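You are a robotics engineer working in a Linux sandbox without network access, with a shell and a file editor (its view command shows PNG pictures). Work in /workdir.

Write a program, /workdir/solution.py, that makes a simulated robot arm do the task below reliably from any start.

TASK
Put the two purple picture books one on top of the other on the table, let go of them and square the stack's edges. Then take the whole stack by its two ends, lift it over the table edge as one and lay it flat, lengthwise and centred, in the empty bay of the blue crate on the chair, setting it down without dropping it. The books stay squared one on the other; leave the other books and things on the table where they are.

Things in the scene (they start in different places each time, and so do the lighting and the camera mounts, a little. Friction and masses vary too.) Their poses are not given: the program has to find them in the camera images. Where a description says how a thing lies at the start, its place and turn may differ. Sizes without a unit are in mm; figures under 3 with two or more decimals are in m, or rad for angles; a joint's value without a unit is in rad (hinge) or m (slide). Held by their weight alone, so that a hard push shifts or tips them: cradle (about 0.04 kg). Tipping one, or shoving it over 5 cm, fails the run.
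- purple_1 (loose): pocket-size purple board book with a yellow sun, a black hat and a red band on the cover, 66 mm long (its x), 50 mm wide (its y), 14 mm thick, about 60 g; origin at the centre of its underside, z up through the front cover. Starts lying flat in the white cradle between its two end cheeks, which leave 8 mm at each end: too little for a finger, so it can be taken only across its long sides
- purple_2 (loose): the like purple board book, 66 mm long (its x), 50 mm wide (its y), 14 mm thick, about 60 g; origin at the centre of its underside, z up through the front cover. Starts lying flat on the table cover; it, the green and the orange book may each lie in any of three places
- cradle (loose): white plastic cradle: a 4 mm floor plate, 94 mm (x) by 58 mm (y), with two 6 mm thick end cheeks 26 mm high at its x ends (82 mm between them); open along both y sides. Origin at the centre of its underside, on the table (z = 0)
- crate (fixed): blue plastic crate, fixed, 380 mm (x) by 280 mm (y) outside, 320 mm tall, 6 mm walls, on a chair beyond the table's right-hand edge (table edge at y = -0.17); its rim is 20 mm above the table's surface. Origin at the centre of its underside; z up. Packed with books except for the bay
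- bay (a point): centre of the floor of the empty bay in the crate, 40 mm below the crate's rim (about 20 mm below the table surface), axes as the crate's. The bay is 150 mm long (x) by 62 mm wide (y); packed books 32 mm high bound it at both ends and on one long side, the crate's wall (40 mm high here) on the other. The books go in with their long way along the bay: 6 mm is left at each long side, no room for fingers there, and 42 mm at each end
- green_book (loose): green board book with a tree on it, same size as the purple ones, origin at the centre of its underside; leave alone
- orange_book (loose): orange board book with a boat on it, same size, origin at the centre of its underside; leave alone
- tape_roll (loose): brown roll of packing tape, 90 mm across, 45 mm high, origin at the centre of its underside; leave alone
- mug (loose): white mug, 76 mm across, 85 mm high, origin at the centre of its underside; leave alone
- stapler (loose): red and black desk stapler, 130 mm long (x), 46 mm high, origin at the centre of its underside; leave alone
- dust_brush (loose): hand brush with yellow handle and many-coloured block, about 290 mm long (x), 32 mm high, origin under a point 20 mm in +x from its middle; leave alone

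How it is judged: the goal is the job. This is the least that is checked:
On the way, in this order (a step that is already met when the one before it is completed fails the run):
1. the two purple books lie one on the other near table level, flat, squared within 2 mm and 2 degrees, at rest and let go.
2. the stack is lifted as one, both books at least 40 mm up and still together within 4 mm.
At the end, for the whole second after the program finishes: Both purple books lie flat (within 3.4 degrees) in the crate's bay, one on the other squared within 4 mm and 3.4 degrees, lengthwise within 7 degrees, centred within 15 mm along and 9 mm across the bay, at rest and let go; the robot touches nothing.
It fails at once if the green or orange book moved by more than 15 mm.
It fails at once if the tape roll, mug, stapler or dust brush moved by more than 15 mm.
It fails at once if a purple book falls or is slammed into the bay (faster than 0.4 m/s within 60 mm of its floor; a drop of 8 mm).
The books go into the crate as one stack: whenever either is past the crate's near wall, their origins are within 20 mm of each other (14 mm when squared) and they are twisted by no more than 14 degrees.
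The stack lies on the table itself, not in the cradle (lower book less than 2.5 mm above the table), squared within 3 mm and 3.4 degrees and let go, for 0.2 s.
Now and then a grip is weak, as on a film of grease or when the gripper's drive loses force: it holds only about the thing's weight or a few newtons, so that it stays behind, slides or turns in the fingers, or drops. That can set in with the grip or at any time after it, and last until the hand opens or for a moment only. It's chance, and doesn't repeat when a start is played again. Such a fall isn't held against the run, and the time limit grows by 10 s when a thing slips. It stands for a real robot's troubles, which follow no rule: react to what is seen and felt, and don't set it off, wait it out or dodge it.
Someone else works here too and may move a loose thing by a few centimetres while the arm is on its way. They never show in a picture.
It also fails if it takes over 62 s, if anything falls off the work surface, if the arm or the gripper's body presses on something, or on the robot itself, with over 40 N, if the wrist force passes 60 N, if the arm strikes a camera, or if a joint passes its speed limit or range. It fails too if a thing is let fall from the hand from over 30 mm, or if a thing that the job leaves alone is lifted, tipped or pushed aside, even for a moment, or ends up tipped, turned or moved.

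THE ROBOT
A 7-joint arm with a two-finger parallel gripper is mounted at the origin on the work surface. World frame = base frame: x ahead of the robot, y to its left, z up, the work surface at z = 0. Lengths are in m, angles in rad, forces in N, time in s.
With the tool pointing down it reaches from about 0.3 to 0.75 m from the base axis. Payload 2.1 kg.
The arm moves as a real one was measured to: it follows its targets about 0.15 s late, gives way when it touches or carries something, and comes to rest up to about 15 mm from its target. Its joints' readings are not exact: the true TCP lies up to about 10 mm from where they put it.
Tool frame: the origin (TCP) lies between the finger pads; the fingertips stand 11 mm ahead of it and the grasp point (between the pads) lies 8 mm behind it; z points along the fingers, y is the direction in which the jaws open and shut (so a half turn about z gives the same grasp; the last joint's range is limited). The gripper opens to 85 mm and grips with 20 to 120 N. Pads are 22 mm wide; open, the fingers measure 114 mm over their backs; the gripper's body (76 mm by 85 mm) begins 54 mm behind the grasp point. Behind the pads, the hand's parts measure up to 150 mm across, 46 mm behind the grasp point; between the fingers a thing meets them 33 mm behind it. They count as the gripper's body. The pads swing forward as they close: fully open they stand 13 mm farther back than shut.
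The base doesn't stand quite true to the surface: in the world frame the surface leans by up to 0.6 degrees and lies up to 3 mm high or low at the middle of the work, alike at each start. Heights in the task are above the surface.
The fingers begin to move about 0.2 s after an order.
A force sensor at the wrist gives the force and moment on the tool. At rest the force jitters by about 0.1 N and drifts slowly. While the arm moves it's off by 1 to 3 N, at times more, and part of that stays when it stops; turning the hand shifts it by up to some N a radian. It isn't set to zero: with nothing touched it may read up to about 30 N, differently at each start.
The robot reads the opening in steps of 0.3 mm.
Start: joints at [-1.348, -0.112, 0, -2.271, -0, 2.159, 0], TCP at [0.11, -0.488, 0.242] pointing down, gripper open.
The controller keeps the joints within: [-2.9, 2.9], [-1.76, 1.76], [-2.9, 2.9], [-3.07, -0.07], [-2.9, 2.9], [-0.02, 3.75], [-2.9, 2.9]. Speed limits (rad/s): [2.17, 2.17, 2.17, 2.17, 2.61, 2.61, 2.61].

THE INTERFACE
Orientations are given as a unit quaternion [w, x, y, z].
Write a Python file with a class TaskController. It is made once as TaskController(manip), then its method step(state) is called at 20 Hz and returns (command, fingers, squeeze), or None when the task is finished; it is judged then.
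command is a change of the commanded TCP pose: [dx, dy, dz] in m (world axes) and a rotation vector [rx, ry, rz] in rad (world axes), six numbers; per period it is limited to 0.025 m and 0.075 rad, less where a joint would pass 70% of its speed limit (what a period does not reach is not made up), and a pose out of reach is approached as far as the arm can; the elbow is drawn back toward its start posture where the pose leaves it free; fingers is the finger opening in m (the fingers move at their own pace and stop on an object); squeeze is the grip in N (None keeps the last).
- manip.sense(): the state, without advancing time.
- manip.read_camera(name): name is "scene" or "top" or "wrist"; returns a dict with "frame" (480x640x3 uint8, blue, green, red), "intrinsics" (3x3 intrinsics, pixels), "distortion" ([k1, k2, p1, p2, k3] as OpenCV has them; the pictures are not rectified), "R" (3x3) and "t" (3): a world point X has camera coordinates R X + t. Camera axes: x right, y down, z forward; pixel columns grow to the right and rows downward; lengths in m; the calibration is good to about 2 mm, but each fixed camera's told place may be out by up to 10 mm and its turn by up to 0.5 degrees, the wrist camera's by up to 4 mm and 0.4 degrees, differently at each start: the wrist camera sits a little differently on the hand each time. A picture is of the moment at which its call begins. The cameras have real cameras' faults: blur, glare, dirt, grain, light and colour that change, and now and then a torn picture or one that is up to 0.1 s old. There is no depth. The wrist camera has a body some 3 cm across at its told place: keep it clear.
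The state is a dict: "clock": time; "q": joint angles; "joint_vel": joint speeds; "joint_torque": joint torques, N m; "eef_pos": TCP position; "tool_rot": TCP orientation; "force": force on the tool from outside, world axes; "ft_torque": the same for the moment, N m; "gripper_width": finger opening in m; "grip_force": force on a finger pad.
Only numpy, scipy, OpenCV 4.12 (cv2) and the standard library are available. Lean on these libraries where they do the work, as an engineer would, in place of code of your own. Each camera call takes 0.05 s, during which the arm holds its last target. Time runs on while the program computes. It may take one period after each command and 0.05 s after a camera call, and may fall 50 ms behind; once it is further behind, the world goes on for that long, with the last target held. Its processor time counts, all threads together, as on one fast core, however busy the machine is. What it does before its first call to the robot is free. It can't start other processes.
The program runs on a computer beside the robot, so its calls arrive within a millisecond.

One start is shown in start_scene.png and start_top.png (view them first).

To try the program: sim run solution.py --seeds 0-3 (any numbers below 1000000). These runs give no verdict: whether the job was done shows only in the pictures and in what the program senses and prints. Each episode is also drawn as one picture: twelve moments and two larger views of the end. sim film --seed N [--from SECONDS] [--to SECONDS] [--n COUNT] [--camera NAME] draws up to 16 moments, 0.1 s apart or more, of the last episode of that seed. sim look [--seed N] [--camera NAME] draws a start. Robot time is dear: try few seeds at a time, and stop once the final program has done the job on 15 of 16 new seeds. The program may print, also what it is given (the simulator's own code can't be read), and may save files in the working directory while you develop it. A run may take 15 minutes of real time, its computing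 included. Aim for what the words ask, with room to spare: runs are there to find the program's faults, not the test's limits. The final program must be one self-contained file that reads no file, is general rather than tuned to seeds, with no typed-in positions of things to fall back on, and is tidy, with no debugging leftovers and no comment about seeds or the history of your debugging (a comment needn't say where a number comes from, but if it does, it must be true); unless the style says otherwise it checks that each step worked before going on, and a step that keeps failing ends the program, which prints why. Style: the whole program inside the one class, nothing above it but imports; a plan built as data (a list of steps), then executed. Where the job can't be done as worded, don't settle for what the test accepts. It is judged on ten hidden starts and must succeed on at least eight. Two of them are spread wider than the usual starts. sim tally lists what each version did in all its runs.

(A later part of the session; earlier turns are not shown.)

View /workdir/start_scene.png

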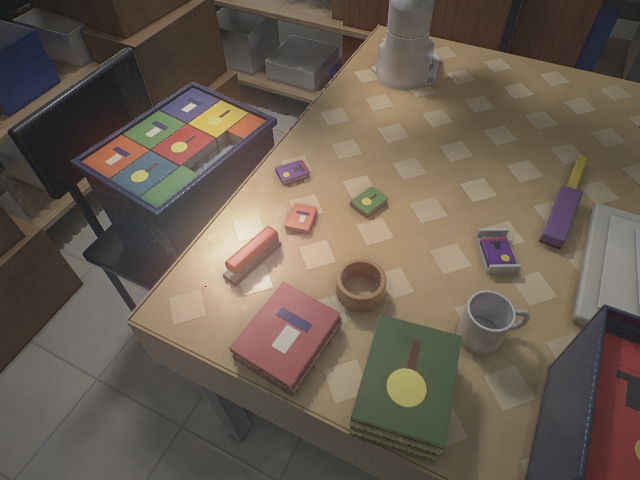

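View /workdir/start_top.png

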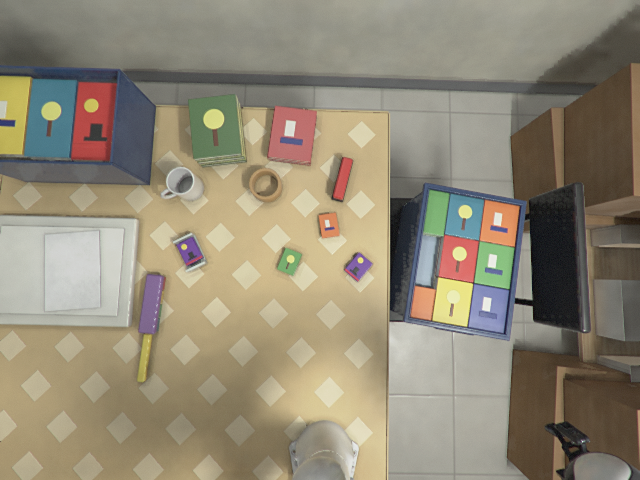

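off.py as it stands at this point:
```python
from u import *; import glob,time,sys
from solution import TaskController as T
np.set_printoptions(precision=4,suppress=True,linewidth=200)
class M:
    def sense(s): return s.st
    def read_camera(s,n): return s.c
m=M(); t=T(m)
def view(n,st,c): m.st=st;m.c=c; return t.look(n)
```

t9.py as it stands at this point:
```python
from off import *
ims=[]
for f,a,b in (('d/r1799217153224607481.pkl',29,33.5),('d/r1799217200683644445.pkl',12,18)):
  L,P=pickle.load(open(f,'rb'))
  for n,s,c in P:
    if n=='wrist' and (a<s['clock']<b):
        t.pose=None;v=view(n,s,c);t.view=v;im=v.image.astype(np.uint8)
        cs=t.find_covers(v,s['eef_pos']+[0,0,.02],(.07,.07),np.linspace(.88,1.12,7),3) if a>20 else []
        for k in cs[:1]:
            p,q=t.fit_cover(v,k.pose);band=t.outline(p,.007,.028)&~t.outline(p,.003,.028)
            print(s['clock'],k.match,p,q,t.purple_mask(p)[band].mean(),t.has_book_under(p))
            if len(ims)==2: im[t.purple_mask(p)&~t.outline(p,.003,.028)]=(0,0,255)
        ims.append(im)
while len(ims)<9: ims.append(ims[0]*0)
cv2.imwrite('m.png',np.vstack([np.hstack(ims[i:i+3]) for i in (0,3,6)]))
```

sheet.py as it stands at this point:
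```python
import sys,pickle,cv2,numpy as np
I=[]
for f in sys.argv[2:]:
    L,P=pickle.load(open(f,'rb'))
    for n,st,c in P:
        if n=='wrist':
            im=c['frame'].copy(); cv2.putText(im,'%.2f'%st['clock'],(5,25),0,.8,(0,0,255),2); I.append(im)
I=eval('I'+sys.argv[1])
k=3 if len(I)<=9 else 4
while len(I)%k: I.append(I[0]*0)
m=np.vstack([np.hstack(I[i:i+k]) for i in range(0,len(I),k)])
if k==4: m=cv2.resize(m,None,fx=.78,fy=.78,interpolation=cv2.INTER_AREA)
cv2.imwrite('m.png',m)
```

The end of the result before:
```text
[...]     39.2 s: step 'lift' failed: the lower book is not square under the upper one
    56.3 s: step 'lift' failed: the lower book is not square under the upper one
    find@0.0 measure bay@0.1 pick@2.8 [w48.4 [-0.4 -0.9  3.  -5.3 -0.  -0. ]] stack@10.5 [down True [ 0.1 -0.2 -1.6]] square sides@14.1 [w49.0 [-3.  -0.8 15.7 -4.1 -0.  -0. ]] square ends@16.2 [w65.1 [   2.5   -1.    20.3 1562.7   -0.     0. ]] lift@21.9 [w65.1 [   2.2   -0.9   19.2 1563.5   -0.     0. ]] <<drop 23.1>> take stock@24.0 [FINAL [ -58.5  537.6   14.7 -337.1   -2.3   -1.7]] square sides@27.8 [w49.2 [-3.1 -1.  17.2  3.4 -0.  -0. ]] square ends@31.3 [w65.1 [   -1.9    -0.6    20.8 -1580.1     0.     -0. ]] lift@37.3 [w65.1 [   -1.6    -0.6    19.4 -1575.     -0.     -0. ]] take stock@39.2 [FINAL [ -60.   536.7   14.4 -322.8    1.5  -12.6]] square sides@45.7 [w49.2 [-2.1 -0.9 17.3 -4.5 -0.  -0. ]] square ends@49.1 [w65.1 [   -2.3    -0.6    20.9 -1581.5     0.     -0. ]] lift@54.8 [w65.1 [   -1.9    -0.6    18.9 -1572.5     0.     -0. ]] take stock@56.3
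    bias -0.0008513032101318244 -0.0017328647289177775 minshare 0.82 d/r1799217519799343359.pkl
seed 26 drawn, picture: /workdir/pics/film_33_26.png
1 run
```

```bash
cd /workdir; cat > t9.py <<'E'
from off import *
ims=[]
for f,a,b in (('d/r1799217519799343359.pkl',22,40),):
  L,P=pickle.load(open(f,'rb'))
  for n,s,c in P:
    if n=='wrist' and (a<s['clock']<b):
        t.pose=None;v=view(n,s,c);t.view=v;im=v.image.astype(np.uint8)
        cs=t.find_covers(v,s['eef_pos']+[0,0,.02],(.07,.07),np.linspace(.88,1.12,7),3) if a>20 else []
        for k in cs[:1]:
            p,q=t.fit_cover(v,k.pose);band=t.outline(p,.007,.028)&~t.outline(p,.003,.028)
            print(s['clock'],k.match,p,q,t.purple_mask(p)[band].mean(),t.has_book_under(p))
        cv2.putText(im,'%.2f'%s['clock'],(5,25),0,.8,(0,0,255),2);ims.append(im)
ims=ims[:2]+ims[4:6]+ims[-6:-1]
cv2.imwrite('m.png',np.vstack([np.hstack(ims[i:i+3]) for i in (0,3,6)]))
print([(round(l[0]['clock'],2),round(l[0]['grip_force']),round(l[0]['gripper_width']*1e3,1)) for l in L if 37.3<l[0]['clock']<39.4])
E
python3 t9.py
```

View /workdir/m.png

```text
22.4583 0.8020428481749552 [ 0.414   0.2103  0.0345 -0.1315 -0.0086 -0.0049] 0.9172932330827067 0.0 True
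28.775 0.5395370186186472 [ 0.3955  0.2079  0.0458 -0.3397 -0.1661 -0.1768] 0.36024844720496896 0.0 False
30.475 0.8922207222312739 [ 0.4062  0.2078  0.0351 -0.2666 -0.0043 -0.0067] 0.8509316770186336 0.0 False
34.575 0.5955921020551485 [ 0.4011  0.205   0.0495 -0.2473  0.011  -0.0803] 0.5639097744360902 0.0 True
36.575 0.826425234829312 [ 0.4039  0.212   0.0351 -0.2589 -0.017  -0.007 ] 0.924812030075188 0.0 True
37.325 0.8614989233048843 [ 0.4028  0.2113  0.0339 -0.2619 -0.0185 -0.0052] 1.0 0.0 True
37.875 0.8227612160913359 [ 0.4035  0.2115  0.0349 -0.2549 -0.0196 -0.0023] 0.924812030075188 0.0 True
39.225 0.8359733513488564 [ 0.4069  0.2126  0.0955 -0.253  -0.017   0.001 ] 0.924812030075188 0.12791824508853847 False
39.275 0.8361115557989005 [ 0.4065  0.2126  0.0953 -0.2528 -0.0174  0.    ] 0.924812030075188 0.12809444101841247 False
[(37.33, 0, 78.9), (37.42, 0, 78.9), (37.48, 0, 78.9), (37.52, 0, 78.9), (37.58, 0, 78.9), (37.62, 0, 73.4), (37.67, 6, 66.5), (37.73, 56, 65.1), (37.77, 56, 65.1), (37.83, 56, 65.1), (37.88, 57, 65.1), (37.98, 29, 65.7), (38.02, 27, 65.7), (38.08, 27, 65.7), (38.12, 27, 65.7), (38.17, 26, 65.7), (38.23, 26, 65.7), (38.27, 26, 65.7), (38.33, 26, 65.7), (38.38, 26, 65.7), (38.42, 26, 65.7), (38.48, 26, 65.7), (38.52, 26, 65.7), (38.58, 26, 65.7), (38.62, 26, 65.7), (38.67, 26, 65.7), (38.73, 26, 65.7), (38.77, 26, 65.7), (38.83, 26, 65.7), (38.88, 26, 65.7), (38.92, 26, 65.7), (38.98, 26, 65.7), (39.02, 26, 65.7), (39.08, 26, 65.7), (39.12, 26, 65.7), (39.17, 26, 65.7), (39.23, 26, 65.7), (39.38, 26, 65.7)]
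```

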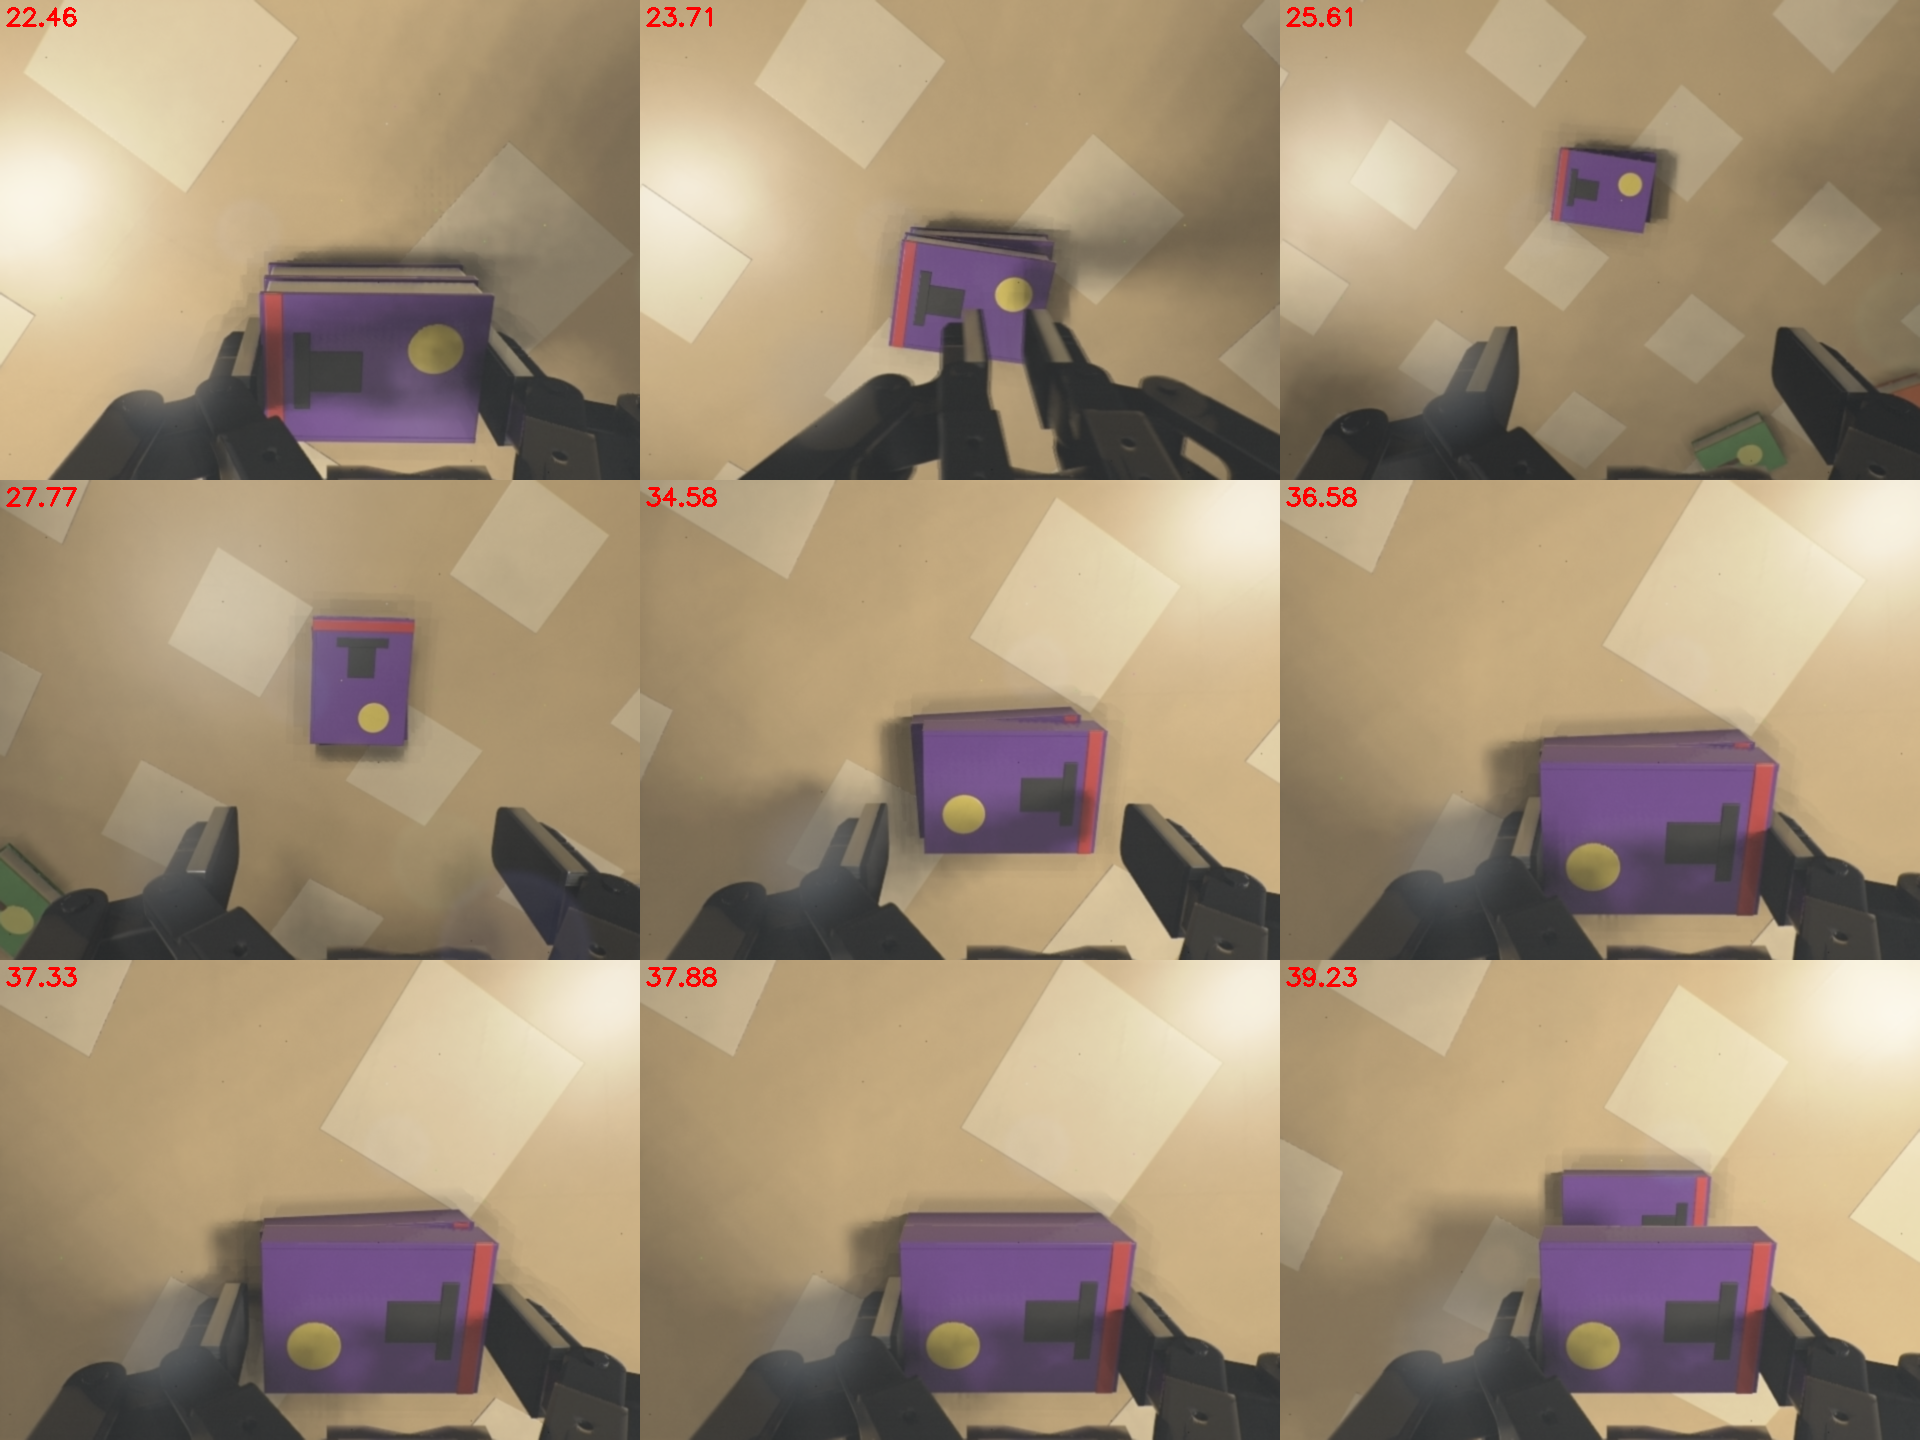

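```bash
cd /workdir; python3 -c "
import pickle,numpy as np
np.set_printoptions(precision=1,suppress=True,linewidth=200)
L,P=pickle.load(open('d/r1799217519799343359.pkl','rb'))
for a,b in((29.5,31),(36,37),(37.6,38.4),(47.5,48.7),(53.5,54.4),(55,56.6)):
  print([(round(l[0]['clock'],2),round(l[0]['grip_force']),round(l[0]['gripper_width']*1e3,1),round(l[1][2]*1e3,1),round(float(l[0]['force'][2]-L[0][0]['force'][2]),1)) for l in L if a<l[0]['clock']<b]);print()
"; python3 sheet.py '[-10:-1]' d/r1799217519799343359.pkl
```

View /workdir/m.png

```text
[(29.52, 0, 63.9, np.float64(30.4), -0.5), (29.57, 0, 63.9, np.float64(26.5), -0.0), (29.62, 0, 63.9, np.float64(22.9), -0.9), (29.68, 0, 63.9, np.float64(19.8), -0.3), (29.73, 0, 63.9, np.float64(17.5), -0.1), (29.77, 0, 63.9, np.float64(15.8), -0.3), (29.82, 0, 63.9, np.float64(14.9), -0.4), (29.88, 0, 63.9, np.float64(14.7), -0.3), (29.93, 0, 63.9, np.float64(14.7), -0.0), (29.98, 0, 63.9, np.float64(14.9), -0.2), (30.02, 0, 63.9, np.float64(15.1), -0.1), (30.07, 0, 63.9, np.float64(15.4), 0.1), (30.12, 0, 63.9, np.float64(15.8), 0.2), (30.18, 0, 63.9, np.float64(16.0), -0.2), (30.23, 0, 58.2, np.float64(16.2), -0.1), (30.27, 6, 51.0, np.float64(16.3), 5.5), (30.32, 51, 49.2, np.float64(17.7), -0.2), (30.38, 51, 49.2, np.float64(18.2), -0.5), (30.43, 51, 49.2, np.float64(18.1), -1.0), (30.48, 51, 49.2, np.float64(17.9), -0.6), (30.57, 51, 49.2, np.float64(17.7), -0.8), (30.62, 51, 49.2, np.float64(17.7), -0.8), (30.68, 51, 49.2, np.float64(17.7), -0.8), (30.73, 51, 49.2, np.float64(17.7), -0.8), (30.77, 0, 55.0, np.float64(17.7), 0.4), (30.82, 0, 62.2, np.float64(17.7), 0.0), (30.88, 0, 63.9, np.float64(17.7), -0.0), (30.93, 0, 63.9, np.float64(17.7), 0.2), (30.98, 0, 63.9, np.float64(17.9), -0.7)]

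[(36.02, 0, 78.9, np.float64(12.5), -0.1), (36.08, 0, 78.9, np.float64(12.6), -0.1), (36.12, 0, 78.9, np.float64(12.5), 0.1), (36.17, 0, 78.9, np.float64(12.5), -0.1), (36.23, 0, 78.9, np.float64(12.5), -0.2), (36.27, 0, 78.9, np.float64(12.4), -0.0), (36.33, 0, 73.4, np.float64(12.5), -0.2), (36.38, 8, 66.5, np.float64(12.6), 9.0), (36.42, 57, 65.1, np.float64(14.3), -0.1), (36.48, 57, 65.1, np.float64(15.0), -0.5), (36.52, 57, 65.1, np.float64(14.8), -1.5), (36.58, 57, 65.1, np.float64(14.3), -1.3), (36.67, 57, 65.1, np.float64(13.8), -1.2), (36.73, 57, 65.1, np.float64(13.8), -1.1), (36.77, 57, 65.1, np.float64(13.8), -0.8), (36.83, 57, 65.1, np.float64(13.8), -0.6), (36.88, 0, 70.8, np.float64(13.8), 0.4), (36.92, 0, 77.5, np.float64(13.8), 0.2), (36.98, 0, 78.9, np.float64(13.8), -0.1)]

[(37.62, 0, 73.4, np.float64(13.8), -0.0), (37.67, 6, 66.5, np.float64(13.8), 7.4), (37.73, 56, 65.1, np.float64(15.4), -0.7), (37.77, 56, 65.1, np.float64(15.9), -0.5), (37.83, 56, 65.1, np.float64(15.7), -1.0), (37.88, 57, 65.1, np.float64(15.4), -0.3), (37.98, 29, 65.7, np.float64(15.3), -0.5), (38.02, 27, 65.7, np.float64(15.3), -0.9), (38.08, 27, 65.7, np.float64(15.4), -1.9), (38.12, 27, 65.7, np.float64(16.6), -3.2), (38.17, 26, 65.7, np.float64(20.3), -3.4), (38.23, 26, 65.7, np.float64(27.1), -2.8), (38.27, 26, 65.7, np.float64(36.5), -3.3), (38.33, 26, 65.7, np.float64(47.4), -0.5), (38.38, 26, 65.7, np.float64(58.2), 0.2)]

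[(47.52, 0, 63.9, np.float64(21.2), 0.3), (47.58, 0, 63.9, np.float64(18.4), -0.9), (47.62, 0, 63.9, np.float64(16.5), -0.6), (47.67, 0, 63.9, np.float64(15.3), -0.6), (47.73, 0, 63.9, np.float64(14.9), -0.7), (47.77, 0, 63.9, np.float64(15.0), -0.2), (47.83, 0, 63.9, np.float64(15.2), -0.3), (47.88, 0, 63.9, np.float64(15.5), -0.2), (47.92, 0, 63.9, np.float64(15.7), -0.4), (47.98, 0, 63.9, np.float64(16.0), 0.1), (48.02, 0, 58.2, np.float64(16.1), -0.2), (48.08, 0, 51.0, np.float64(16.2), -0.3), (48.12, 54, 49.2, np.float64(17.2), -0.4), (48.17, 54, 49.2, np.float64(17.5), -0.5), (48.23, 54, 49.2, np.float64(17.5), -1.5), (48.27, 54, 49.2, np.float64(17.4), -1.3), (48.38, 54, 49.2, np.float64(17.4), -1.1), (48.42, 54, 49.2, np.float64(17.4), -1.0), (48.48, 54, 49.2, np.float64(17.4), -1.0), (48.52, 54, 49.2, np.float64(17.4), -1.0), (48.58, 0, 55.0, np.float64(17.4), 0.4), (48.62, 0, 62.2, np.float64(17.4), 0.1), (48.67, 0, 63.9, np.float64(17.3), -0.4)]

[(53.52, 0, 78.9, np.float64(11.1), -0.1), (53.58, 0, 78.9, np.float64(11.4), 0.1), (53.62, 0, 78.9, np.float64(11.6), 0.1), (53.67, 0, 78.9, np.float64(11.9), -0.1), (53.73, 0, 78.9, np.float64(12.2), 0.0), (53.77, 0, 73.4, np.float64(12.3), -0.3), (53.83, 0, 66.2, np.float64(12.5), 0.3), (53.88, 58, 65.1, np.float64(13.9), 0.3), (53.92, 58, 65.1, np.float64(14.6), -0.3), (53.98, 58, 65.1, np.float64(14.5), -0.9), (54.02, 58, 65.1, np.float64(14.4), -1.2), (54.12, 58, 65.1, np.float64(14.4), -1.1), (54.17, 58, 65.1, np.float64(14.4), -1.0), (54.23, 58, 65.1, np.float64(14.4), -0.9), (54.27, 58, 65.1, np.float64(14.4), -1.0), (54.33, 0, 70.8, np.float64(14.4), 0.1), (54.38, 0, 77.5, np.float64(14.4), 0.0)]

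[(55.02, 0, 78.9, np.float64(14.4), -0.1), (55.08, 0, 73.4, np.float64(14.4), -0.3), (55.12, 1, 66.2, np.float64(14.4), 2.9), (55.17, 58, 65.1, np.float64(15.6), -0.2), (55.23, 58, 65.1, np.float64(15.9), -1.2), (55.27, 58, 65.1, np.float64(15.7), -1.5), (55.33, 58, 65.1, np.float64(15.6), -0.9), (55.42, 19, 65.7, np.float64(15.5), -1.0), (55.48, 17, 65.7, np.float64(15.5), -0.9), (55.52, 16, 65.7, np.float64(15.5), -1.1), (55.58, 16, 65.7, np.float64(16.5), -2.7), (55.62, 16, 65.7, np.float64(19.9), -2.9), (55.67, 16, 65.7, np.float64(26.5), -1.8), (55.73, 16, 65.7, np.float64(35.8), -1.3), (55.77, 16, 65.7, np.float64(46.6), -1.1), (55.83, 16, 65.7, np.float64(57.5), 0.4), (55.88, 16, 65.7, np.float64(66.7), 1.4), (55.92, 16, 65.7, np.float64(72.9), 1.6), (55.98, 16, 65.7, np.float64(75.8), 0.8), (56.02, 16, 65.7, np.float64(76.0), 0.5), (56.08, 16, 65.7, np.float64(75.1), -0.4), (56.12, 16, 65.7, np.float64(74.3), -0.7), (56.17, 16, 65.7, np.float64(73.6), -0.6), (56.23, 16, 65.7, np.float64(73.2), -0.7), (56.27, 16, 65.7, np.float64(73.0), -0.7), (56.42, 16, 65.7, np.float64(73.9), -0.4), (56.48, 16, 65.7, np.float64(74.2), -0.9), (56.52, 16, 65.7, np.float64(74.3), -0.4), (56.58, 16, 65.7, np.float64(74.1), -0.2)]
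```

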